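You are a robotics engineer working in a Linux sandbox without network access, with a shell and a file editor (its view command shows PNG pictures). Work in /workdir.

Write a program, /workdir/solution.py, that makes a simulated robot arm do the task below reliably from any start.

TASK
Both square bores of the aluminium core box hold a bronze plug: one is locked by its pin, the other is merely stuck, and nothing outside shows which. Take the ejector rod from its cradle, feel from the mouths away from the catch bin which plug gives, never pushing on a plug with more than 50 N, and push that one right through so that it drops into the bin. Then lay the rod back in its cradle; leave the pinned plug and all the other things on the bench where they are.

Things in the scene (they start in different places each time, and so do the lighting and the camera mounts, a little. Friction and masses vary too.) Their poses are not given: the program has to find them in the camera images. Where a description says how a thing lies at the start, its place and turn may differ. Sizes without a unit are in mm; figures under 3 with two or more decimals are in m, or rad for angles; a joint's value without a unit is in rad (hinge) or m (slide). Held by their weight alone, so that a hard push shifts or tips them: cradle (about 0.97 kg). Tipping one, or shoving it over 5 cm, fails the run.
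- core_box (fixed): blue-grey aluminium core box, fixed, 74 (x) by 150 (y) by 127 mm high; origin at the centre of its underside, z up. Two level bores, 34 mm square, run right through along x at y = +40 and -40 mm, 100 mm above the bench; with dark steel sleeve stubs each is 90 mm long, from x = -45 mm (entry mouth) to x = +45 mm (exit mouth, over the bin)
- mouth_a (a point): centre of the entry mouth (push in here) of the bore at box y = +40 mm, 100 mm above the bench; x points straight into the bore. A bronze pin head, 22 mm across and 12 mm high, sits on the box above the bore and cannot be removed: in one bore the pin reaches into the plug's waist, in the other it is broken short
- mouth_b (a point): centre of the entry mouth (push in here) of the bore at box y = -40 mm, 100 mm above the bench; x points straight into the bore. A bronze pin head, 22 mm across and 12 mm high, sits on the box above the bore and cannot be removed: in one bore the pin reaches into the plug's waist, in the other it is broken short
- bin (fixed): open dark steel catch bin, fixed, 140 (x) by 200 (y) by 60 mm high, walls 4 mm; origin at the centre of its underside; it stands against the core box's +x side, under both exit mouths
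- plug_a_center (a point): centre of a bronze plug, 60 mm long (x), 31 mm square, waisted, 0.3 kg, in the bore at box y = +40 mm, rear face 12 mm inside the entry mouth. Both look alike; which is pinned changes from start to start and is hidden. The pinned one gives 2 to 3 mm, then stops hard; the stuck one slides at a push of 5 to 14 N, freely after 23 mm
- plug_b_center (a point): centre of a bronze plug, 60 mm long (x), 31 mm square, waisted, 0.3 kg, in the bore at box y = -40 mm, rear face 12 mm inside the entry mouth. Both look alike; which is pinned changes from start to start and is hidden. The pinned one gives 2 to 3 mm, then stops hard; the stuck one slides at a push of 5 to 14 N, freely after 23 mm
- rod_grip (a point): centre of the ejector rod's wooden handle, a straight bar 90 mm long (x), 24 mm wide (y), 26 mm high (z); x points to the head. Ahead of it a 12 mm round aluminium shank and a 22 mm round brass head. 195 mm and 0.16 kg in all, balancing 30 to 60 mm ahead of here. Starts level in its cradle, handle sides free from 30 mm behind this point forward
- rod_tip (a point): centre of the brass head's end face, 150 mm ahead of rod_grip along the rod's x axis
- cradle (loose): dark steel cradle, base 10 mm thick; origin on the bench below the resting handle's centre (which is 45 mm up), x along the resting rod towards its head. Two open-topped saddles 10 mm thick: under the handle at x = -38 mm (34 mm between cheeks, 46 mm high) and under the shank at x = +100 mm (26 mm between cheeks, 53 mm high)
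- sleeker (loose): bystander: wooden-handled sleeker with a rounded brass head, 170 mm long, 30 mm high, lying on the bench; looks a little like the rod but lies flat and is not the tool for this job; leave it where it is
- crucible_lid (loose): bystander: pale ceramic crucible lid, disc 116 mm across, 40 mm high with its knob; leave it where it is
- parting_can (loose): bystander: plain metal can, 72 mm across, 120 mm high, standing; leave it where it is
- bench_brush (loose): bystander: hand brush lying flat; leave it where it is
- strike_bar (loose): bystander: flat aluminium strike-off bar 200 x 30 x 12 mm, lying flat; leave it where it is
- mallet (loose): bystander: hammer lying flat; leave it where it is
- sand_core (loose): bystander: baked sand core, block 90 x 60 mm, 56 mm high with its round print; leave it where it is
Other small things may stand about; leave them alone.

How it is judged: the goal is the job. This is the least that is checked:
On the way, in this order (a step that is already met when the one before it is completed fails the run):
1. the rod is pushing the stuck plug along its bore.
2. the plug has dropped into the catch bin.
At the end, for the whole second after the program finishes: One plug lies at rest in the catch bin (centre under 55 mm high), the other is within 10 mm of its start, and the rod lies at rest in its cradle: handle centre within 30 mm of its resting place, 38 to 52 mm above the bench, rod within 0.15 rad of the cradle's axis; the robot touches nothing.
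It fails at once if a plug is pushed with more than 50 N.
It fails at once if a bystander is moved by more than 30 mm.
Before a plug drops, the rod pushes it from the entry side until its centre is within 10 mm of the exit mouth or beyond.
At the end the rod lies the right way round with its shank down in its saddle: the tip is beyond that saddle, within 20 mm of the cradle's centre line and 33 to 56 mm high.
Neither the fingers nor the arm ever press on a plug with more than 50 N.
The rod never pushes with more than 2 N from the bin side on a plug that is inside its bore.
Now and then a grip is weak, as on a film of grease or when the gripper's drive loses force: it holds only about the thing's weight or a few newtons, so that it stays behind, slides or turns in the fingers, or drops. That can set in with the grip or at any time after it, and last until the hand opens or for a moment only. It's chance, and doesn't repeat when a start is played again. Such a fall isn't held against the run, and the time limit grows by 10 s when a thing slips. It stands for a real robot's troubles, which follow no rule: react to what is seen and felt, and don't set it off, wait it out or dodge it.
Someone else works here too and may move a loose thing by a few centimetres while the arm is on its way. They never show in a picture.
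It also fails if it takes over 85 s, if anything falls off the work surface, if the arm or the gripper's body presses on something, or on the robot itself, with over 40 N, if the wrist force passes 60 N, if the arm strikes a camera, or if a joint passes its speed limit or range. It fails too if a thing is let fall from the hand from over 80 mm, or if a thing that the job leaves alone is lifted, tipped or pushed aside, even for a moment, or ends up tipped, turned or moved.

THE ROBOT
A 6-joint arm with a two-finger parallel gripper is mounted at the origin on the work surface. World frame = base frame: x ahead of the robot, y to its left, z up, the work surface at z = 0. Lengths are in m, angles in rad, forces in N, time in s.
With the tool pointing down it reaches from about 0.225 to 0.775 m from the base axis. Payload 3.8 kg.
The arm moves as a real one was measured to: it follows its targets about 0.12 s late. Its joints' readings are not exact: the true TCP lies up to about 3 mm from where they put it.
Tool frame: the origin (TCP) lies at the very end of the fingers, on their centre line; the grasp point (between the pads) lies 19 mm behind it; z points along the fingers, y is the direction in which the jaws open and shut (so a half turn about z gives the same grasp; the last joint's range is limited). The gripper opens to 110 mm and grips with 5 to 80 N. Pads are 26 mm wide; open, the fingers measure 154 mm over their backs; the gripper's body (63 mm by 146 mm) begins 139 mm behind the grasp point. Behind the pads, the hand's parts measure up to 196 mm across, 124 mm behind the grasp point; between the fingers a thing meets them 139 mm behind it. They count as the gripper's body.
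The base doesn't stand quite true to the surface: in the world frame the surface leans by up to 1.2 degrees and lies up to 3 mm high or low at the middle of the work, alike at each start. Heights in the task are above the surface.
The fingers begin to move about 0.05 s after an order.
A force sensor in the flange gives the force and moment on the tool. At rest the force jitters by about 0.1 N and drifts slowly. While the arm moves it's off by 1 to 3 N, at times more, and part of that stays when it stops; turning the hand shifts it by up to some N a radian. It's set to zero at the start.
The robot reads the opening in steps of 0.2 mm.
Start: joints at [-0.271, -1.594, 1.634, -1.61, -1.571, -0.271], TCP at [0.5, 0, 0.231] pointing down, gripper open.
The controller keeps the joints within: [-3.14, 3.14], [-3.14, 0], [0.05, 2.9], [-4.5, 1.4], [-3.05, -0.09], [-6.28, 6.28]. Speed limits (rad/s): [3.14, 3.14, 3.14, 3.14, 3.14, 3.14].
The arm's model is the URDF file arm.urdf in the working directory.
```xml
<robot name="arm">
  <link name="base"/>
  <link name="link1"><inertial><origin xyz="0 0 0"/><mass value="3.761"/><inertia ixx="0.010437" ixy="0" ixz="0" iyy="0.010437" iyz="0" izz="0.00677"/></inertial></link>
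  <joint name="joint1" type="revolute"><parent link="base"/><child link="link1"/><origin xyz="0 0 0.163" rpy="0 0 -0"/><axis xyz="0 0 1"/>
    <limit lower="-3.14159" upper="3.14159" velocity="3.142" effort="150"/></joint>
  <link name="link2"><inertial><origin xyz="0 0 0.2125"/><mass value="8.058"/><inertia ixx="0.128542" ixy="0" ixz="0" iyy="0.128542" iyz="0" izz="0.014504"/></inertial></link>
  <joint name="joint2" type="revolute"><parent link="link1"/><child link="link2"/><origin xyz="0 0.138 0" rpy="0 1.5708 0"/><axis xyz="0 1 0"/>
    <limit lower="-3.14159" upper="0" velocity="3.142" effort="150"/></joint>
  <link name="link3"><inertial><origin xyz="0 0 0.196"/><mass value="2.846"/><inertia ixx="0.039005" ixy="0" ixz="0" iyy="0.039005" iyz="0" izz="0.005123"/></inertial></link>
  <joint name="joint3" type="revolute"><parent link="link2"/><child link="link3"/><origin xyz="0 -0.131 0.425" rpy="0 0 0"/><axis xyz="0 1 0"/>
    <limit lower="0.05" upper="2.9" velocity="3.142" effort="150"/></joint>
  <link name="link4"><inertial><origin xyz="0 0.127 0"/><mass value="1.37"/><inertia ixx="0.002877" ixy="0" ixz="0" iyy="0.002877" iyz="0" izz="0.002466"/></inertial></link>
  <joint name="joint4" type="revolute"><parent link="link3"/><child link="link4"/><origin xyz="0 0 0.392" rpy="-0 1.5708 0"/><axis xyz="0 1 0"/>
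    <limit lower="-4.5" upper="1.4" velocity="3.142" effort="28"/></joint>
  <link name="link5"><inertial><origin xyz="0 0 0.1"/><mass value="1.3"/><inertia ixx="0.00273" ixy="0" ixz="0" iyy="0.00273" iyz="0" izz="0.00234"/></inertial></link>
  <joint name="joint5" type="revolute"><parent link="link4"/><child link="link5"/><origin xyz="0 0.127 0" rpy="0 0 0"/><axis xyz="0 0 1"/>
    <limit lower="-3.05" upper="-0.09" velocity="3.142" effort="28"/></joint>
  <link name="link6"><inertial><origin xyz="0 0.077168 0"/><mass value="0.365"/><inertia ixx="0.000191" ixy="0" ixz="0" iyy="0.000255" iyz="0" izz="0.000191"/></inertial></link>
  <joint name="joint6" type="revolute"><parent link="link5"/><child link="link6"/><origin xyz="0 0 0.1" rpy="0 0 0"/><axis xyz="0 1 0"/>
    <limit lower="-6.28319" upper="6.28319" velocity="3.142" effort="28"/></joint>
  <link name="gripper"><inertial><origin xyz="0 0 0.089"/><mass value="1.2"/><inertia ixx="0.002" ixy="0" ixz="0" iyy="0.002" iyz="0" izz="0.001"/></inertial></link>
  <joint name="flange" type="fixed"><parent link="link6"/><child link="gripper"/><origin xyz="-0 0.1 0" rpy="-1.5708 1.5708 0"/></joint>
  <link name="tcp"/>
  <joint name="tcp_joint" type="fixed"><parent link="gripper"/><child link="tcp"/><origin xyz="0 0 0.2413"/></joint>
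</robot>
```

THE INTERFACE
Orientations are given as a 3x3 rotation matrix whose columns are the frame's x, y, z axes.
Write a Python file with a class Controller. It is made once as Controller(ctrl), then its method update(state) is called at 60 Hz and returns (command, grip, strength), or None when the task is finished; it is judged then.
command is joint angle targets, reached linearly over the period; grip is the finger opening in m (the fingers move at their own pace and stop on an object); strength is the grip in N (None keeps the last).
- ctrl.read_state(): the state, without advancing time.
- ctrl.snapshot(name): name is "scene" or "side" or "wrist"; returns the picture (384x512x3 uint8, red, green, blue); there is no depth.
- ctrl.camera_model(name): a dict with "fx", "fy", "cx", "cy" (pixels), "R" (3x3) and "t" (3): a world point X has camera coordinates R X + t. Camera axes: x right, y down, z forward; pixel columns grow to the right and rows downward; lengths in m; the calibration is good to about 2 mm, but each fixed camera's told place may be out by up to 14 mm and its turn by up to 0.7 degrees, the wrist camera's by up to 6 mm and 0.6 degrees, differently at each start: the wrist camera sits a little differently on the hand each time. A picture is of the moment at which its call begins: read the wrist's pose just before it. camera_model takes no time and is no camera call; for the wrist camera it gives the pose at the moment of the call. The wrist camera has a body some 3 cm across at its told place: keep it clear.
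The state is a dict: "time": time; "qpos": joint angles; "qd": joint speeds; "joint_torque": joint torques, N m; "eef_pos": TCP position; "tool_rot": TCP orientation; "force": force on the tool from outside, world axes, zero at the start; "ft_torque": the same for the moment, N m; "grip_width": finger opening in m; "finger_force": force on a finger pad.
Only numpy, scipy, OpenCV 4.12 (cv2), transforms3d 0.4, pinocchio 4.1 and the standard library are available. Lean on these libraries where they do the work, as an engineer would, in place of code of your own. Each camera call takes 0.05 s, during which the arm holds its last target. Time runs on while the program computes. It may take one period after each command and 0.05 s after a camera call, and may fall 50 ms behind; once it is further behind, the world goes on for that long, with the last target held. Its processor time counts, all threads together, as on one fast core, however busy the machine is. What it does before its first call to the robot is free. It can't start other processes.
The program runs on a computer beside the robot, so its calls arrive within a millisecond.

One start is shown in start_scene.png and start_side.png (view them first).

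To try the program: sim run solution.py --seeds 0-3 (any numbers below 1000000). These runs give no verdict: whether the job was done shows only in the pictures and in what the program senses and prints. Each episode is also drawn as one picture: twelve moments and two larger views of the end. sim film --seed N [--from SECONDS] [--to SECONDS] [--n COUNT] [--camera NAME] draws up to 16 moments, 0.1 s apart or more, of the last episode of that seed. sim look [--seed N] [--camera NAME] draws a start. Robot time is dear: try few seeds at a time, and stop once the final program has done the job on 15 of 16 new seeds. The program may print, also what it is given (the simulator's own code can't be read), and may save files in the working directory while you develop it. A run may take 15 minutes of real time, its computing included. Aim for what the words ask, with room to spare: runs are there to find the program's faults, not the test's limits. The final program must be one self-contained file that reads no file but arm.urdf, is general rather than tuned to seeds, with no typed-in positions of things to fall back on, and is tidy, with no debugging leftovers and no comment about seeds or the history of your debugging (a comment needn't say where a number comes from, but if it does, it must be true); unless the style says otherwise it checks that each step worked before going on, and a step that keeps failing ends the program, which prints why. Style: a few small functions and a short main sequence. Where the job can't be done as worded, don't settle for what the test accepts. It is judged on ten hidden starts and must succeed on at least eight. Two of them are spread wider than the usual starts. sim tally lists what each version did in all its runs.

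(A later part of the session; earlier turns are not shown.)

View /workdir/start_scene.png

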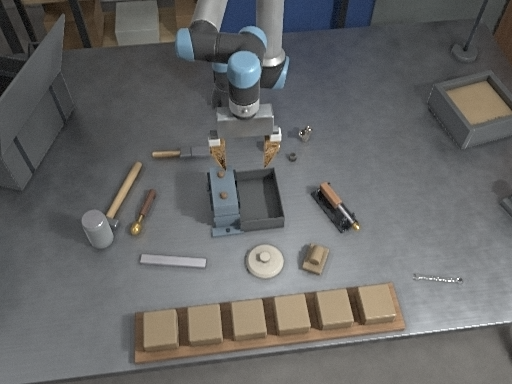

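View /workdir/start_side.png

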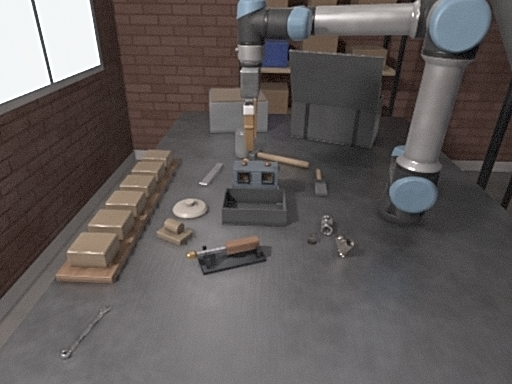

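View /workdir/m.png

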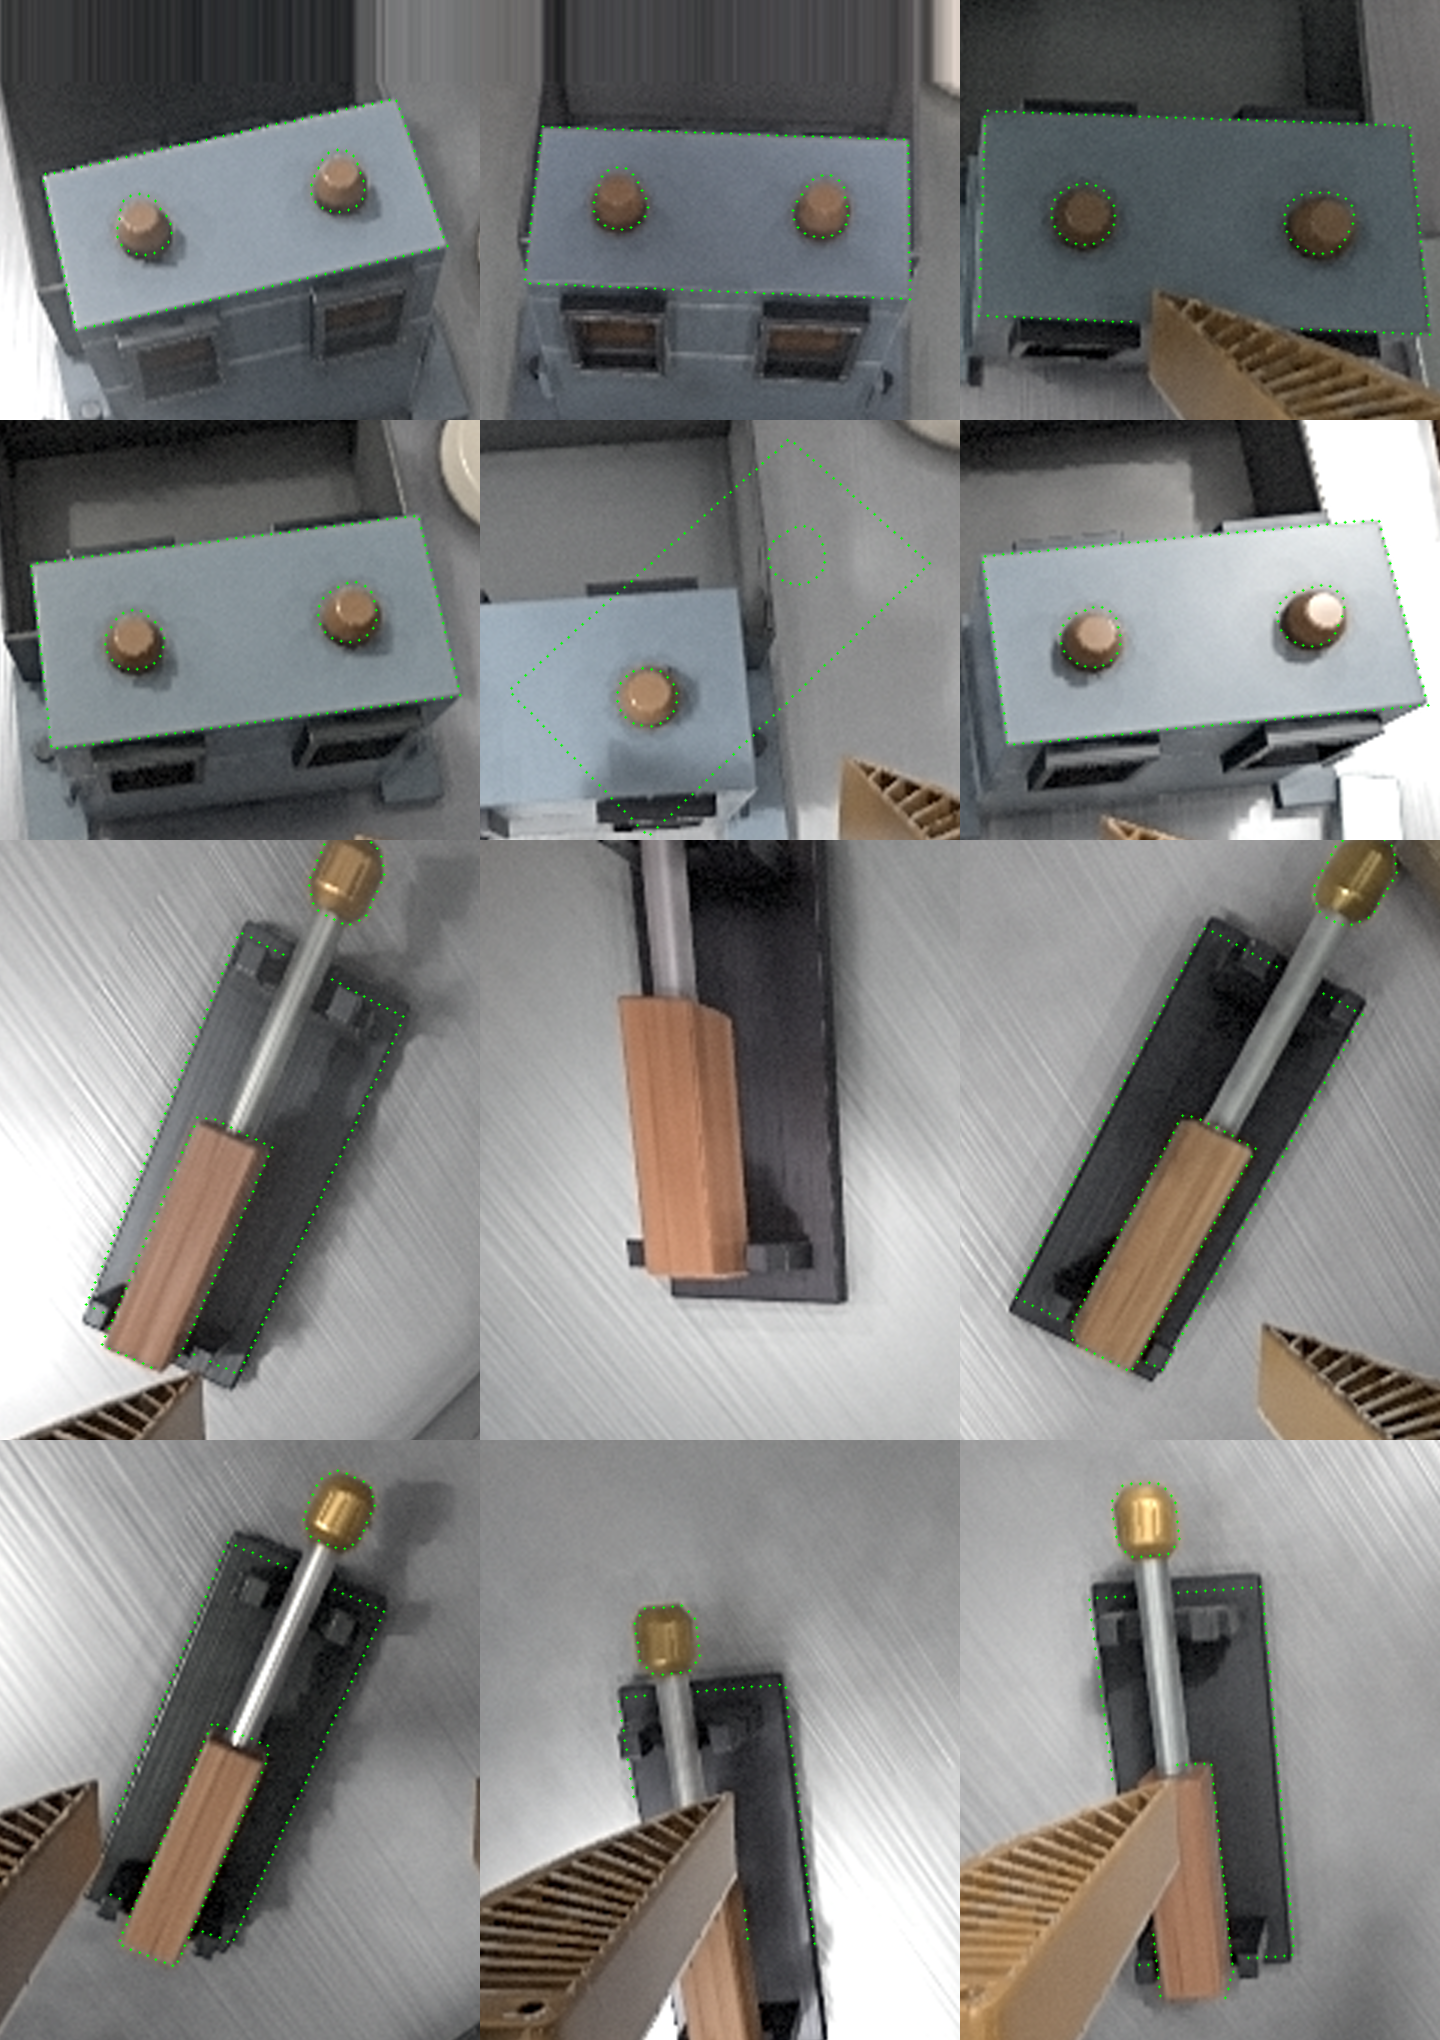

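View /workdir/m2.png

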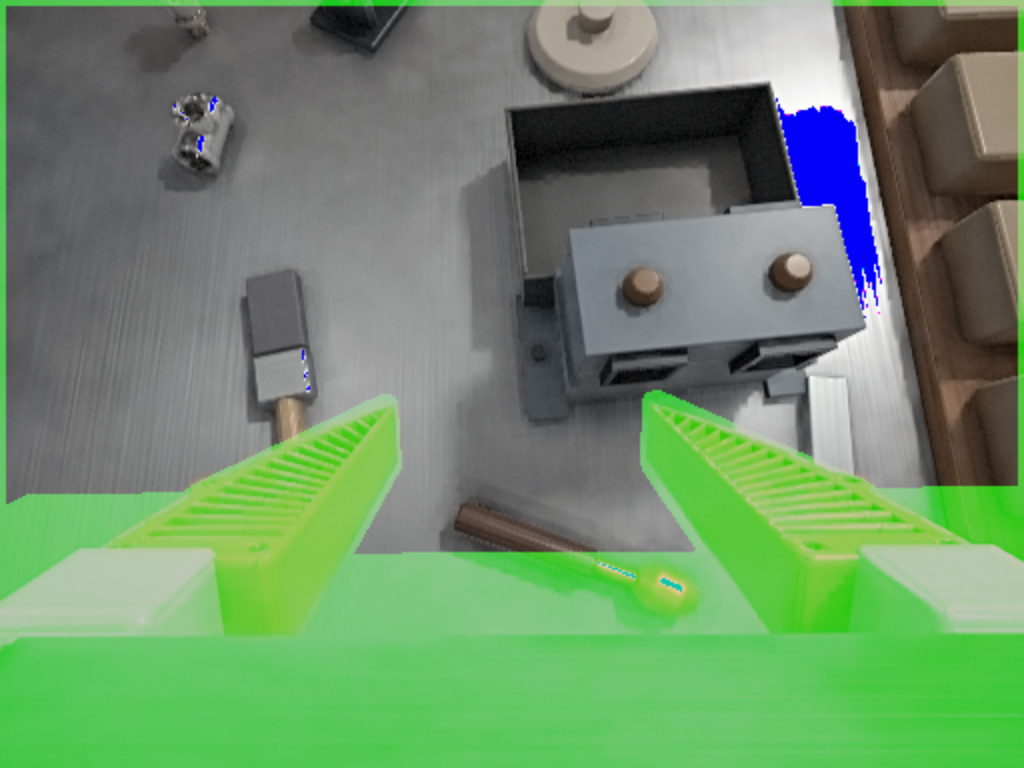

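```bash
cd /workdir; cat > solution.py <<'E'
"""Eject the stuck plug from the core box with the rod, then lay the rod back in its cradle.

Things are found by a coarse colour search and then a fit of their outlines to the edges in wrist
pictures. Poses are 4x4 matrices. The hand frame sits at the TCP, with x towards the wrist camera
and z back along the fingers. Every action is a generator that yields once per control period.
"""
import itertools

import cv2
import numpy as np
import pinocchio as pin
from numpy.linalg import inv, norm
from scipy.optimize import least_squares
from scipy.spatial.transform import Rotation

cv2.setNumThreads(1)

MM = 0.001
DT = 1 / 60
HAND_TO_TOOL = np.diag([-1.0, 1.0, -1.0, 1.0])

GRASP_X = 0.025         # along the handle, near the rod's balance point
GRASP_DEPTH = 0.019     # TCP to the middle of the pads
LEAN = 0.44             # the hand leans back so that its camera sees both the rod and the box
OPEN, FIRM, GENTLE = 0.06, 70.0, 8.0
ROD_TIP, REST_HEIGHT, SADDLE_X = 0.150, 0.045, 0.100
BORES, BORE_Z, MOUTH_X, PLUG_X = (0.040, -0.040), 0.100, -0.045, -0.033
PINNED_FORCE = 23.0     # a stuck plug slides at 14 N or less, and 50 N is the limit
TRAVEL_Z = 0.21


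class Failure(Exception):
    """A step cannot be done: the program ends."""


class Slip(Exception):
    """The rod moved in the fingers or left them."""


# ---------------------------------------------------------------- geometry

def frame(x=0.0, y=0.0, z=0.0, yaw=0.0, pitch=0.0):
    """Pose, or a stack of poses if given arrays. A positive pitch dips the x axis."""
    x, y, z, yaw, pitch = np.broadcast_arrays(x, y, z, yaw, pitch)
    c, s, cp, sp, o = np.cos(yaw), np.sin(yaw), np.cos(pitch), np.sin(pitch), np.zeros(x.shape)
    rows = [[c * cp, -s, c * sp, x], [s * cp, c, s * sp, y], [-sp, o, cp, z], [o, o, o, o + 1]]
    return np.moveaxis(np.array(rows), (0, 1), (-2, -1))


def offset(v):
    """Pose from a translation and a rotation vector."""
    T = np.eye(4)
    T[:3, :3], T[:3, 3] = pin.exp3(np.array(v[3:], float)), v[:3]
    return T


def apply(T, points):
    return points @ np.swapaxes(T[..., :3, :3], -1, -2) + T[..., None, :3, 3]


def heading(T):
    return np.arctan2(-T[0, 1], T[1, 1])


def dip(T):
    return np.arctan2(-T[2, 0], T[2, 2])


def level(T):
    return frame(*T[:3, 3], heading(T))


def grid(*axes):
    return np.array(np.meshgrid(*axes, indexing="ij"), float).reshape(len(axes), -1)


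def block(xs, ys, zs):
    """All combinations of these coordinates (mm), as points in m."""
    return MM * grid(xs, ys, zs).T


def turned(rings):
    """Points on a body of revolution about x, from its (x, radius) rings in mm."""
    angles = np.linspace(0, 2 * np.pi, 20, endpoint=False)
    return MM * np.array([(x, r * np.cos(a), r * np.sin(a)) for x, r in rings for a in angles])


def hand_solids(width):
    """Convex pieces that enclose the gripper at this opening."""
    w = width / MM / 2
    solids = [block((-32, 32), (-75, 75), (166, 200))]
    for s in (1, -1):
        solids.append(np.vstack([block((-14, 14), (s * w, s * (w + 4)), [0]),
                                 block((-14, 14), (s * w, s * (w + 30)), (90, 112))]))
        solids.append(block((-16, 16), (s * (w + 8), s * (w + 45)), (115, 166)))
    return solids


# An outline is a list of convex solids, each hiding the later ones, with the kind of edge it shows.
BOX = [(block((-37, 37), (-75, 75), [127]), "any")]
BIN_RIM = [(BOX[0][0], None), (block((37, 177), (-100, 100), [60]), "any")]
ROD = [(block((-45, 45), (-12, 12), (-13, 13)), "warm"),
       (turned([(126, 7), (131, 11), (145, 11), (150, 7)]), "warm"),
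       (turned([(45, 6), (126, 6)]), None)]
CRADLE = [(block((-43, -33), (-27, 27), (10, 46)), None), (block((95, 105), (-23, 23), (10, 53)), None),
          (block((-55, 117), (-36, 36), (0, 10)), "dark")]
ROD_SOLIDS = [solid for solid, _ in ROD]
BOX_SOLID = block((-45, 45), (-75, 75), (0, 130))

# A look is a list of cues: a colour, the patches that should have it and the patches that should not.
BOX_LOOK = [("blue", [block((-28, 0, 28), (-65, -20, 0, 20, 65), [127])],
             [block([x], (-60, -20, 20, 60), [127]) for x in (-55, 55)]),
            ("warm", [block((-3, 3), (y - 3, y + 3), [134]) for y in (-40, 40)],
             [block((-25, 0, 25), (-65, -15, 15, 65), [127])])]
HEAD_CUE = ("brass", [block((133, 143), (-4, 4), [0])],
            [block((75, 95, 112), [0], [0]), block((132, 144), (-20, 20), [0]), block([164], (-5, 5), [0])])
ROD_LOOK = [("warm", [block(xs, (-5, 5), [5]) for xs in ((-36, -15), (15, 36))],
             [block((-30, 0, 30), [y], [0]) for y in (-28, 28)]
             + [block(xs, [0], [0]) for xs in ((62, 80, 100), (-62, -72))]), HEAD_CUE]
HELD_LOOK = [("warm", [block((39, 42.5), (-6, 0, 6), [13])], [block((48, 52, 58), (-2, 2), [13])]), HEAD_CUE]
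CRADLE_LOOK = ([("dark", [block(xs, [s * 32], [10])], [block(xs, [s * 42], [5])])
                for s in (1, -1) for xs in ((-45, -20, 0, 20), (45, 70, 90, 110))]
               + [("dark", [block([x], (-30, -15, 15, 30), [10])], [block([x + d], (-30, -15, 15, 30), [5])])
                  for x, d in ((-51, -11), (113, 11))])

# Expected errors of a pose (m, rad): translation, then rotation.
ON_BENCH = [0.01, 0.01, 0.002, 0.003, 0.003, 0.1]
FREE = [0.01, 0.01, 0.005, 0.01, 0.01, 0.1]
MOUNT = [0.004] * 3 + [0.007] * 3
IN_FINGERS = [0.005, 0.001, 0.0003, 0.001, 0.05, 0.01]


# ---------------------------------------------------------------- vision

def sample(image, px):
    px = px.astype(np.float32)
    return cv2.remap(image, px[..., 0], px[..., 1], cv2.INTER_LINEAR)


class View:
    """A white-balanced picture, its camera, and the solids known to block its sight."""

    def __init__(self, picture, model, mount=np.zeros(6), blockers=()):
        coarse = picture[::4, ::4].reshape(-1, 3) + np.float32(1)
        self.rgb = picture / np.median(coarse / coarse.mean(1, keepdims=True), 0)
        self.focal, self.centre = np.array([model["fx"], model["fy"]]), np.array([model["cx"], model["cy"]])
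        self.told, self.mount = np.eye(4), mount
        self.told[:3, :3], self.told[:3, 3] = model["R"], model["t"]
        self.seen = np.pad(np.ones(np.subtract(picture.shape[:2], 6), np.float32), 3)
        for pose, solids in blockers:
            self.cover(self.seen, pose, solids)

    def project(self, T, points):
        p = apply(offset(self.mount) @ self.told @ T, points)
        return p[..., :2] / np.maximum(p[..., 2:], 0.01) * self.focal + self.centre

    def on_plane(self, px, z):
        camera = inv(offset(self.mount) @ self.told)
        rays = np.c_[(px - self.centre) / self.focal, np.ones(len(px))] @ camera[:3, :3].T
        return camera[:3, 3] + rays * (z - camera[2, 3]) / np.minimum(rays[:, 2:], -0.01)

    def cover(self, mask, T, solids):
        for solid in solids:
            hull = cv2.convexHull(self.project(T, solid).round().astype(np.int32))
            cv2.fillConvexPoly(mask, hull, 0)
            cv2.polylines(mask, [hull], True, 0, 4)

    def colour(self, name):
        """How strongly each pixel has this colour."""
        r, g, b = cv2.split(cv2.GaussianBlur(self.rgb, (3, 3), 0.7))
        total = r + g + b + 20
        if name == "dark":
            return np.log(800 / total)
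        value, low, high = {"warm": (r - b, 0.03, 0.13), "brass": (g - b, 0.04, 0.13), "blue": (b - r, 0.01, 0.06)}[name]
        return np.clip((value / total - low) / (high - low), 0, 1)


def likeness(view, look, poses):
    """For each pose, the geometric mean of the look's colour contrasts. Hidden patches are left out."""
    score = np.zeros(len(poses))
    images = {name: np.dstack([view.colour(name) * view.seen, view.seen]) for name in {cue[0] for cue in look}}
    for name, *groups in look:
        means = [[], []]
        for group, patches in zip(means, groups):
            for patch in patches:
                px = np.array_split(view.project(poses, patch), len(poses) // 30000 + 1)
                value, seen = np.vstack([sample(images[name], part) for part in px]).sum(1).T
                group.append(value / np.where(seen > 0.9, seen, np.nan))
        contrast = np.fmin.reduce(means[0]) - np.fmax.reduce(means[1])
        score += np.log(np.clip(np.nan_to_num(contrast, nan=0.05), 0, 1) + 0.1)
    return np.exp(score / len(look))


def scan(view, look, z, count=1):
    """The best few (score, pose) matches of a look within the arm's reach, with its origin at height z."""
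    name, (patch, *_), _ = look[0]
    px = np.argwhere(cv2.blur(view.colour(name) * view.seen, (3, 3)) > 0.4)[:, ::-1]
    spots = view.on_plane(px, z + patch[0, 2])[:, :2]
    spots = np.unique(np.round(spots[abs(norm(spots, axis=1) - 0.5) < 0.29] / 0.005), axis=0) * 0.005
    if not len(spots):
        return []
    yaws = np.linspace(-np.pi, np.pi, 72, endpoint=False)
    poses = frame(spots[:, :1], spots[:, 1:], z, yaws).reshape(-1, 4, 4)
    scores, found = likeness(view, look, poses), []
    for _ in range(count):
        best = scores.argmax()
        found.append((scores[best], poses[best]))
        scores[norm(poses[:, :2, 3] - poses[best, :2, 3], axis=1) < 0.08] = 0
    return found


def outline(view, T, model):
    """Per solid: visible points on its silhouette, their pixels, outward normals and kind of edge."""
    seen = view.seen.copy()
    for solid, kind in model:
        if kind:
            px = view.project(T, solid)
            hull = cv2.convexHull(px.astype(np.float32), returnPoints=False)[:, 0]
            hull = np.r_[hull, hull[0]]
            steps = np.diff(px[hull], axis=0)
            lengths = norm(steps, axis=1) + 1e-9
            along = np.r_[0, np.cumsum(lengths)]
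            count = int(np.clip(along[-1] / 2, 8, 200))
            s = (np.arange(count) + 0.5) / count * along[-1]
            i = np.searchsorted(along, s) - 1
            u = ((s - along[i]) / lengths[i])[:, None]
            points = solid[hull[i]] * (1 - u) + solid[hull[i + 1]] * u
            normals = steps[i][:, ::-1] * (1, -1) / lengths[i, None]
            at = view.project(T, points)
            keep = sample(seen, at[None])[0] > 0.5
            if keep.any():
                yield points[keep], at[keep], normals[keep], kind
        view.cover(seen, T, [solid])


def find_edges(view, at, normals, kind, reach):
    """Distance (px) along each normal to the likeliest edge, and whether that edge is a clear one."""
    s = np.arange(-reach - 1, reach + 1.1, 0.5)
    line, side = at[:, None] + normals[:, None] * s[:, None], (normals[:, ::-1] * (1, -1))[:, None]
    rgb = sum(sample(view.rgb, line + k * side) for k in (-1, 0, 1)) / 3
    step, s = (rgb[:, 3:] - rgb[:, :-3]) / (rgb.mean((1, 2), keepdims=True) + 20), (s[3:] + s[:-3]) / 2
    warm, light = step[..., 0] - step[..., 2], step.mean(2)
    edge = {"warm": -warm, "dark": light, "any": np.hypot(light, 2 * np.maximum(warm, 0))}[kind]
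    i = (edge * np.exp(-0.5 * (s / reach) ** 2))[:, 1:-1].argmax(1) + 1
    a, b, c = (edge[np.arange(len(i)), i + k] for k in (-1, 0, 1))
    return s[i] + np.clip(0.25 * (a - c) / np.minimum(a - 2 * b + c, -1e-6), -0.5, 0.5), b > 0.04


def agreement(view, T, model):
    """The share of the visible outline that lies on a clear edge, for the solid that fits worst."""
    edges = [find_edges(view, at, normals, kind, 3) for _, at, normals, kind in outline(view, T, model)]
    return min([np.mean(clear & (abs(shift) < 1.5)) for shift, clear in edges if len(shift) > 10], default=0.0)


def fit(model, views, T, spread, reaches=(8, 5, 3, 2)):
    """Refine a pose on the views' edges. With twelve spreads the views' camera mount is refined too."""
    mount, x = views[0].mount, np.zeros(len(spread))

    def adopt(x):
        change = np.r_[x * spread, np.zeros(6)]
        for view in views:
            view.mount = mount + change[6:12]
        return T @ offset(change[:6])

    def errors(x, matches, soft):
        pose = adopt(x)
        e = np.concatenate([[]] + [((v.project(pose, p) - px) * n).sum(1) for v, p, px, n in matches])
        return np.r_[np.sign(e) * soft * np.sqrt(np.log1p((e / soft) ** 2)), x]

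    for reach in reaches:
        pose, matches = adopt(x), []
        for view in views:
            for points, at, normals, kind in outline(view, pose, model):
                shift, clear = find_edges(view, at, normals, kind, reach)
                matches.append((view, points[clear], (at + normals * shift[:, None])[clear], normals[clear]))
        x = least_squares(errors, x, args=(matches, reach / 3), max_nfev=6).x
    return adopt(x)


# ---------------------------------------------------------------- the robot

class Robot:
    """Motion and sensing, and what is known of the scene so far."""

    def __init__(self, ctrl):
        self.model = pin.buildModelFromUrdf("arm.urdf")
        self.data, self.tcp = self.model.createData(), self.model.getFrameId("tcp")
        self.ctrl, self.state = ctrl, ctrl.read_state()
        self.q, self.grip, self.strength = np.array(self.state["qpos"]), 0.11, FIRM
        self.mount, self.zero = np.zeros(6), np.zeros(3)
        self.box = self.cradle = None
        self.held = None    # the rod's pose in the hand frame

    def target(self, q=None):
        pin.framesForwardKinematics(self.model, self.data, self.q if q is None else q)
        return self.data.oMf[self.tcp].homogeneous @ HAND_TO_TOOL

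    def hand(self):
        return self.target(np.array(self.state["qpos"]))

    def force(self):
        return self.state["force"] - self.zero

    def solve(self, T):
        q = self.q.copy()
        for _ in range(40):
            now = self.target(q)
            error = np.r_[T[:3, 3] - now[:3, 3], pin.log3(T[:3, :3] @ now[:3, :3].T)]
            if norm(error) < 1e-6:
                return q
            J = pin.computeFrameJacobian(self.model, self.data, q, self.tcp, pin.LOCAL_WORLD_ALIGNED)
            step = np.linalg.lstsq(J, error)[0]
            q += step * min(1, 0.3 / abs(step).max())
        raise Failure(f"the arm cannot reach {T[:3, 3].round(3)}")

    def look(self, *blockers):
        self.state = self.ctrl.read_state()
        model, fingers = self.ctrl.camera_model("wrist"), (self.hand(), hand_solids(self.state["grip_width"]))
        return View(self.ctrl.snapshot("wrist"), model, self.mount, [fingers, *blockers])

    def look_from(self, camera):
        return View(self.ctrl.snapshot(camera), self.ctrl.camera_model(camera))

    def wait(self, seconds):
        for _ in range(round(seconds / DT)):
            yield

    def settle(self):
        for _ in range(60):
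            yield
            if abs(self.state["qpos"] - self.q).max() < 4e-4:
                break

    def tare(self):
        readings = []
        for _ in range(6):
            yield
            readings.append(self.state["force"])
        self.zero = np.mean(readings, 0)

    def move(self, T, speed=0.25):
        """Smooth straight move at about this mean speed."""
        start = self.target()
        change = inv(start) @ T
        change = np.r_[change[:3, 3], pin.log3(change[:3, :3])]
        size = max(norm(change[:3]), 0.15 * norm(change[3:]))
        for u in ease(max(size / speed, 2.2 * np.sqrt(size))):
            self.q = self.solve(start @ offset(u * change))
            yield

    def travel(self, T):
        """Smooth joint-space move between two poses that are both above everything."""
        start, end = self.q, self.solve(T)
        end[5] = (end[5] + 4.5) % (2 * np.pi) - 4.5
        distance = norm(T[:3, 3] - self.target()[:3, 3])
        for u in ease(max(abs(end - start).max() / 1.25, 2.6 * np.sqrt(distance))):
            self.q = start + u * (end - start)
            yield

    def rise(self, z=TRAVEL_Z):
        yield from self.move(frame(z=max(z - self.target()[2, 3], 0)) @ self.target())

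    def go(self, T, z=TRAVEL_Z):
        """Up, across and down to T, and come to rest."""
        yield from self.rise(z)
        yield from self.travel(frame(z=max(z - T[2, 3], 0)) @ T)
        yield from self.move(T)
        yield from self.settle()

    def press(self, T, speed, limit):
        """Slide straight to T; if the opposing force passes the limit, ease off and return False."""
        start = self.target()
        way = T[:3, 3] - start[:3, 3]
        direction = way / (norm(way) + 1e-9)
        for u in np.r_[np.linspace(0, 1, int(norm(way) / speed / DT) + 2)[1:], np.ones(8)]:
            if -self.force() @ direction > limit:
                self.q = self.solve(frame(*(-0.0005 * direction)) @ self.hand())
                yield from self.wait(0.15)
                return False
            self.q = self.solve(frame(*(u * way)) @ start)
            yield
        return True

    def fingers(self, width):
        self.grip, self.strength = width, FIRM
        yield from self.wait(0.15)
        for _ in range(20):
            before = self.state["grip_width"]
            yield from self.wait(0.1)
            if abs(self.state["grip_width"] - before) < 0.0003:
                break


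def ease(seconds):
    u = np.linspace(0, 1, int(seconds / DT) + 2)[1:]
    return u ** 3 * (10 - 15 * u + 6 * u * u)


# ---------------------------------------------------------------- finding things

def find_box(robot):
    """Locate the box from three wrist views, which also calibrate the camera's mount."""
    guesses = scan(robot.look(), BOX_LOOK, 0.0) + scan(robot.look_from("scene"), BOX_LOOK, 0.0, 2)
    for _, guess in sorted(guesses, key=lambda g: -g[0]):
        yield from robot.go(frame(guess[0, 3] - 0.03, guess[1, 3], 0.26))
        views = [robot.look()]
        boxes = [fit(BOX, views, pose, ON_BENCH) for _, pose in scan(views[0], BOX_LOOK, 0.0)]
        if boxes and agreement(views[0], boxes[0], BOX) > 0.6:
            break
    else:
        raise Failure("the core box was not found")
    sides = boxes[0], boxes[0] @ frame(yaw=np.pi)
    box = max(sides, key=lambda T: agreement(views[0], fit(BIN_RIM, views, T, [0.002] * 3 + [0.005] * 3), BIN_RIM))
    for stand in (frame(-0.16, 0, 0.17, 0, -LEAN), frame(-0.04, 0, 0.21)):
        yield from robot.go(level(box) @ stand, 0.17)
        views.append(robot.look())
    box = fit(BOX, views, box, FREE + MOUNT, (12, 8, 5, 3, 2))
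    if min(agreement(view, box, BOX) for view in views) < 0.6:
        raise Failure("the views of the core box do not agree")
    robot.box, robot.mount = box, views[0].mount


def see_rod(view, z):
    """The rod's pose in a wrist view if it is lying near height z, else None."""
    for _, guess in scan(view, ROD_LOOK, z):
        rod = fit(ROD, [view], guess, ON_BENCH)
        if agreement(view, rod, ROD) > 0.5:
            return rod


def grasp_on(rod):
    return frame(*rod[:3, 3], heading(rod), dip(rod)) @ frame(GRASP_X, pitch=-LEAN) @ frame(z=-GRASP_DEPTH)


def find_rod(robot):
    guesses = [g for camera in ("scene", "side") for g in scan(robot.look_from(camera), ROD_LOOK, REST_HEIGHT, 2)]
    for _, guess in sorted(guesses, key=lambda g: -g[0]):
        yield from robot.go(guess @ frame(z=0.15))
        rod = see_rod(robot.look(), REST_HEIGHT)
        if rod is not None:
            return rod
    raise Failure("the rod was not found")


def see_held(robot, view):
    """The rod's pose in the hand, wherever it has slid or turned to between the pads."""
    slide, turn = grid(np.arange(-0.03, 0.04, 0.001), np.arange(-0.3, 1.9, 0.02))
    pads = frame(z=GRASP_DEPTH)
    poses = robot.hand() @ pads @ frame(pitch=turn) @ inv(pads) @ robot.held @ frame(slide)
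    scores = likeness(view, HELD_LOOK, poses) - 0.1 * abs(turn) - abs(slide)
    rod = fit(ROD, [view], poses[scores.argmax()], IN_FINGERS, (5, 3, 2))
    return inv(robot.hand()) @ rod


def check_hold(robot):
    """Raise Slip unless the rod still sits in the fingers as it was taken."""
    view = robot.look((robot.box, [BOX_SOLID])) if inside_bore(robot) else robot.look()
    seen = see_held(robot, view)
    change, robot.held = inv(robot.held) @ seen, robot.held
    if abs(change[0, 3]) > 0.004 or abs(dip(change)) > 0.05:
        robot.held = seen
        raise Slip(f"the rod slid {change[0, 3] / MM:.0f} mm and turned {dip(change):.2f} rad")


def tip_depth(robot):
    return (inv(robot.box) @ robot.hand() @ robot.held @ frame(ROD_TIP))[0, 3]


def inside_bore(robot):
    x, y, z = (inv(robot.box) @ robot.hand() @ robot.held @ frame(ROD_TIP))[:3, 3]
    return MOUTH_X < x < 0.06 and abs(y) < 0.06 and abs(z - BORE_Z) < 0.02


def see_cradle(robot):
    view = robot.look((robot.hand() @ robot.held, ROD_SOLIDS))
    shifts = np.arange(-0.072, 0.073, 0.004)
    x, y, yaw = grid(shifts, shifts, np.arange(-0.6, 0.61, 0.05))
    poses = robot.cradle @ frame(x, y, 0, yaw)
    cradle = fit(CRADLE, [view], poses[likeness(view, CRADLE_LOOK, poses).argmax()], ON_BENCH, (5, 3, 2))
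    return cradle, agreement(view, cradle, CRADLE)


# ---------------------------------------------------------------- the job

def take_rod(robot):
    robot.grip = OPEN
    rod = yield from find_rod(robot)
    views = []
    for stand in (frame(z=0.12), frame(z=0.05)):
        yield from robot.move(stand @ grasp_on(rod))
        yield from robot.settle()
        views.append(robot.look())
        rod = fit(ROD, views, rod, FREE)
    yield from robot.move(grasp_on(rod), 0.1)
    yield from robot.settle()
    robot.look()
    yield from robot.fingers(0.0)
    robot.cradle = rod @ frame(z=-REST_HEIGHT)
    robot.held = inv(robot.hand()) @ rod
    robot.held = see_held(robot, robot.look())
    yield from robot.move(frame(z=0.03) @ robot.target())
    yield from robot.settle()
    check_hold(robot)


def at_bore(robot, y, depth):
    """Hand pose that puts the rod's tip at this box x on a bore's axis."""
    return robot.box @ frame(depth - ROD_TIP, y, BORE_Z) @ inv(robot.held)


def try_bore(robot, y):
    """Feel a plug and, if it gives, push it out. Returns whether it gave."""
    check_hold(robot)
    view = robot.look((robot.hand() @ robot.held, ROD_SOLIDS))
    robot.box = fit(BOX, [view], robot.box, [0.003, 0.003, 0.0003, 0.0005, 0.0005, 0.005], (5, 3, 2))
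    yield from robot.move(at_bore(robot, y, MOUTH_X - 0.006))
    yield from robot.settle()
    yield from robot.tare()
    gave = yield from robot.press(at_bore(robot, y, PLUG_X - 0.004), 0.012, 6.0)
    for depth, speed in ((PLUG_X + 0.009, 0.003), (0.0, 0.02), (0.044, 0.03)):
        gave = yield from robot.press(at_bore(robot, y, depth), speed, PINNED_FORCE)
        check_hold(robot)
        if not gave:
            break
    yield from robot.move(at_bore(robot, y, MOUTH_X - 0.02), 0.1)
    return gave


def lay_rod(robot):
    rest = lambda z: robot.cradle @ frame(-0.003, 0, REST_HEIGHT + z) @ inv(robot.held)
    yield from robot.go(rest(0.12))
    check_hold(robot)
    robot.cradle, _ = see_cradle(robot)
    yield from robot.move(rest(0.03))
    yield from robot.settle()
    robot.cradle, _ = see_cradle(robot)
    yield from robot.move(rest(0.022))
    yield from robot.settle()
    yield from robot.tare()
    yield from robot.press(rest(-0.006), 0.015, 3.0)
    robot.held = None
    yield from robot.fingers(OPEN)
    yield from robot.move(frame(z=0.08) @ robot.target())
    yield from robot.settle()
    robot.look()


def job(robot):
    yield from find_box(robot)
    yield from take_rod(robot)
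    yield from robot.go(at_bore(robot, BORES[0], MOUTH_X - 0.02))
    for y in BORES:
        yield from robot.move(at_bore(robot, y, MOUTH_X - 0.02))
        yield from robot.settle()
        if (yield from try_bore(robot, y)):
            break
    yield from robot.go(at_bore(robot, 0, 0.08) @ frame(z=0.12))
    robot.look()
    yield from lay_rod(robot)


class Controller:
    def __init__(self, ctrl):
        self.robot = Robot(ctrl)
        self.steps = job(self.robot)

    def update(self, state):
        self.robot.state = state
        try:
            next(self.steps)
        except StopIteration:
            return None
        except (Failure, Slip) as reason:
            print("stopped:", reason)
            return None
        return self.robot.q, self.robot.grip, self.robot.strength
E
cat > dev.py <<'E'
import sys,pickle,inspect,time,os
sys.path.insert(0,'/workdir')
import numpy as np, solution as S
from scipy.spatial.transform import Rotation
def d(T): return np.array2string(np.r_[T[:3,3]*1000,Rotation.from_matrix(T[:3,:3]).as_euler('ZYX',degrees=True)],precision=1,suppress_small=True)
class Proxy:
    def __init__(s,c): s.c=c;s.shots=[];s.robot=None
    def read_state(s): return s.c.read_state()
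    def camera_model(s,n): return s.c.camera_model(n)
    def snapshot(s,n):
        st=s.c.read_state();m=s.c.camera_model(n);im=s.c.snapshot(n);r=s.robot
        s.shots.append(dict(cam=n,st=st,m=m,im=im,who=sys._getframe(2).f_code.co_name,mount=r.mount,box=r.box,cradle=r.cradle,held=r.held));return im
class Controller(S.Controller):
    def __init__(s,c):
        s.p=Proxy(c);super().__init__(s.p);s.p.robot=s.robot;s.log=[];s.out=[];s.last=None
        def wrap(name,fmt):
            f=getattr(S,name,None)
            if f is None: return
            f=getattr(f,'orig',f)
            def g(*a,**k):
                r=f(*a,**k);s.out.append(f"{s.robot.state['time']:.2f} #{len(s.p.shots)-1} {sys._getframe(1).f_code.co_name}:{name} {fmt(r,a)}");return r
            g.orig=g.__dict__.get('orig',f);setattr(S,name,g)
        wrap('fit',lambda r,a:d(r)+' '+str([round(float(S.agreement(v,r,a[0])),2) for v in a[1]]))
        wrap('see_held',lambda r,a:d(np.linalg.inv(s.robot.held)@r) if r is not None else None)
        wrap('scan',lambda r,a:[(round(float(x),2),d(T)) for x,T in r])
    def hook(s,st): pass
    def update(s,st):
        s.hook(st)
        try: r=super().update(st)
        except Exception:
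            import traceback;traceback.print_exc(file=sys.stdout);r=None
        g=s.steps;names=[]
        while g is not None and hasattr(g,'gi_code'): names.append(g.gi_code.co_name);g=g.gi_yieldfrom
        n='>'.join(x for x in names[1:] if x not in('settle','wait','move','travel','rise'))
        if n!=s.last: s.out.append(f"{st['time']:.2f} -- {n}");s.last=n
        s.log.append((st,s.robot.q,n,s.robot.zero,s.robot.box,s.robot.held))
        if r is None or st['time']>84.5 and len(s.log)%30==0:
            k=f"r_{int(s.p.shots[0]['im'].sum())%100000}"
            pickle.dump((s.p.shots,s.log),open(f'data/{k}.pkl','wb'));open(f'data/{k}.txt','w').write('\n'.join(s.out)+'\n');print(k,'mount',(s.robot.mount*1000).round(1))
        return r
E
cat > t2.py <<'E'
from solution import *
import pickle,glob,time
from dev import d
def mk(s):
    n,st,m,im=s;T=np.eye(4);T[:3,:3]=st['tool_rot'];T[:3,3]=st['eef_pos']
    return View(im,m,blockers=[(T@HAND_TO_TOOL,hand_solids(st['grip_width']))] if n=='wrist' else [])
for f in sorted(glob.glob('data/p1*')):
    V=[mk(s) for s in pickle.load(open(f,'rb'))[0]];print(f)
    for i in (0,1):
        t=time.time();r=scan(V[i],BOX_LOOK,0,2);print('box',i,[(round(float(s),2),d(T)[:26]) for s,T in r],round(time.time()-t,2))
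        if i==0:
            B=fit(BOX,V[:1],r[0][1],ON_BENCH);print(agreement(V[0],B,BOX),[(heading(T).round(1),agreement(V[0], fit(BIN_RIM, V[:1], T, [0.002] * 3 + [0.005] * 3), BIN_RIM)) for T in (B,B@frame(yaw=np.pi))])
    for i in (1,2,5):
        t=time.time();r=scan(V[i],ROD_LOOK,.045,2);print('rod',i,[(round(float(s),2),d(T)[:26]) for s,T in r],round(time.time()-t,2))
E
OMP_NUM_THREADS=1 python t2.py | sed 's/np.float64//g'
```

```text
data/p1_1799218049.pkl
box 0 [(0.76, '[500.  60.   0. -75.   0. '), (0.5, '[525. 310.   0. -80.   0. ')] 0.5
0.9871794871794872 [((-1.3), (0.3858695652173913)), ((1.8), (0.8369565217391305))]
box 1 [(0.38, '[-240.  510.    0.   -5.  '), (0.35, '[520.  55.   0. -75.   0. ')] 1.59
rod 1 [(0.77, '[450. 350.  45.  30.   0. '), (0.37, '[-425. -615.   45.  160.  ')] 0.82
rod 2 [(0.43, '[435. 355.  45.  30.   0. '), (0.27, '[ 520. -465.   45.  -70.  ')] 0.37
rod 5 [(0.72, '[430. 360.  45.  30.   0. '), (0.36, '[685. 365.  45. 115.   0. ')] 0.08
data/p1_51953503.pkl
box 0 [(0.97, '[535.  55.   0.  85.   0. '), (0.24, '[400. 315.   0. -70.   0. ')] 0.21
0.9700598802395209 [((1.5), (0.8968253968253969)), ((-1.6), (0.12403100775193798))]
box 1 [(0.68, '[555.  65.   0. -95.   0. '), (0.32, '[-175. -140.    0.  -85.  ')] 5.87
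rod 1 [(0.72, '[405. 475.  45.  55.   0. '), (0.33, '[ 615. -285.   45. -155.  ')] 1.23
rod 2 [(0.73, '[400. 455.  45.  55.   0. '), (0.31, '[ 505. -300.   45.   35.  ')] 0.38
rod 5 [(0.41, '[380. 460.  45.  50.   0. '), (0.28, '[635. 395.  45.  60.   0. ')] 0.09
data/p1_62655734.pkl
box 0 [(0.82, '[ 610. -115.    0.   85.  '), (0.65, '[ 525. -105.    0. -105.  ')] 0.28
0.985 [((1.5), (0.97)), ((-1.6), (0.04477611940298507))]
box 1 [(0.31, '[-165. -160.    0.  -85.  '), (0.29, '[-290.  535.    0. -115.  ')] 2.44
rod 1 [(0.53, '[520. 275.  45.  30.   0. '), (0.38, '[-365. -615.   45. -130.  ')] 0.68
rod 2 [(0.48, '[520. 285.  45.  25.   0. '), (0.3, '[-520. -370.   45. -125.  ')] 0.33
rod 5 [(1.06, '[520. 280.  45.  30.   0. '), (0.42, '[680. 335.  45. -20.   0. ')] 0.08
data/p1_64018516.pkl
box 0 [(0.77, '[550. -55.   0. -85.   0. '), (0.41, '[460. 170.   0.  -5.   0. ')] 0.11
0.9364161849710982 [((-1.4), (0.29927007299270075)), ((1.7), (0.6853932584269663))]
box 1 [(0.44, '[555. -50.   0.  95.   0. '), (0.31, '[-200. -120.    0.   90.  ')] 1.47
rod 1 [(0.32, '[275. -45.  45. -25.   0. '), (0.31, '[-510. -600.   45.  165.  ')] 0.64
rod 2 [(0.36, '[-435. -265.   45. -120.  '), (0.25, '[430. 290.  45.  30.   0. ')] 0.43
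rod 5 [(1.0, '[425. 265.  45.  35.   0. '), (0.67, '[675. 330.  45. 175.   0. ')] 0.13
data/p1_64994325.pkl
box 0 [(0.88, '[ 480. -120.    0.  -85.  '), (0.49, '[440. 250.   0. -25.   0. ')] 0.12
1.0 [((-1.5), (0.11504424778761062)), ((1.6), (0.905))]
box 1 [(0.32, '[-200. -165.    0.   95.  '), (0.29, '[-290.  535.    0. -140.  ')] 1.12
rod 1 [(0.69, '[350. 235.  45.  60.   0. '), (0.41, '[ 310. -215.   45.   85.  ')] 0.78
rod 2 [(0.46, '[375. 240.  45.  60.   0. '), (0.22, '[ 615. -180.   45.  -90.  ')] 0.29
rod 5 [(1.01, '[360. 245.  45.  60.   0. '), (0.41, '[ 225.  110.   45. -130.  ')] 0.08
data/p1_68304768.pkl
box 0 [(0.9, '[625. -75.   0.  95.   0. '), (0.83, '[ 705.  -80.    0. -105.  ')] 0.15
0.98 [((1.7), (0.83)), ((-1.5), (0.19230769230769232))]
box 1 [(0.58, '[610. -65.   0. -85.   0. '), (0.32, '[-215. -140.    0.  -85.  ')] 2.96
rod 1 [(0.61, '[375. 280.  45.  60.   0. '), (0.36, '[-465. -610.   45.  160.  ')] 0.82
rod 2 [(0.46, '[390. 270.  45.  60.   0. '), (0.32, '[-540. -420.   45. -125.  ')] 0.25
rod 5 [(0.99, '[390. 275.  45.  60.   0. '), (0.29, '[670. -60.  45. -55.   0. ')] 0.08
```

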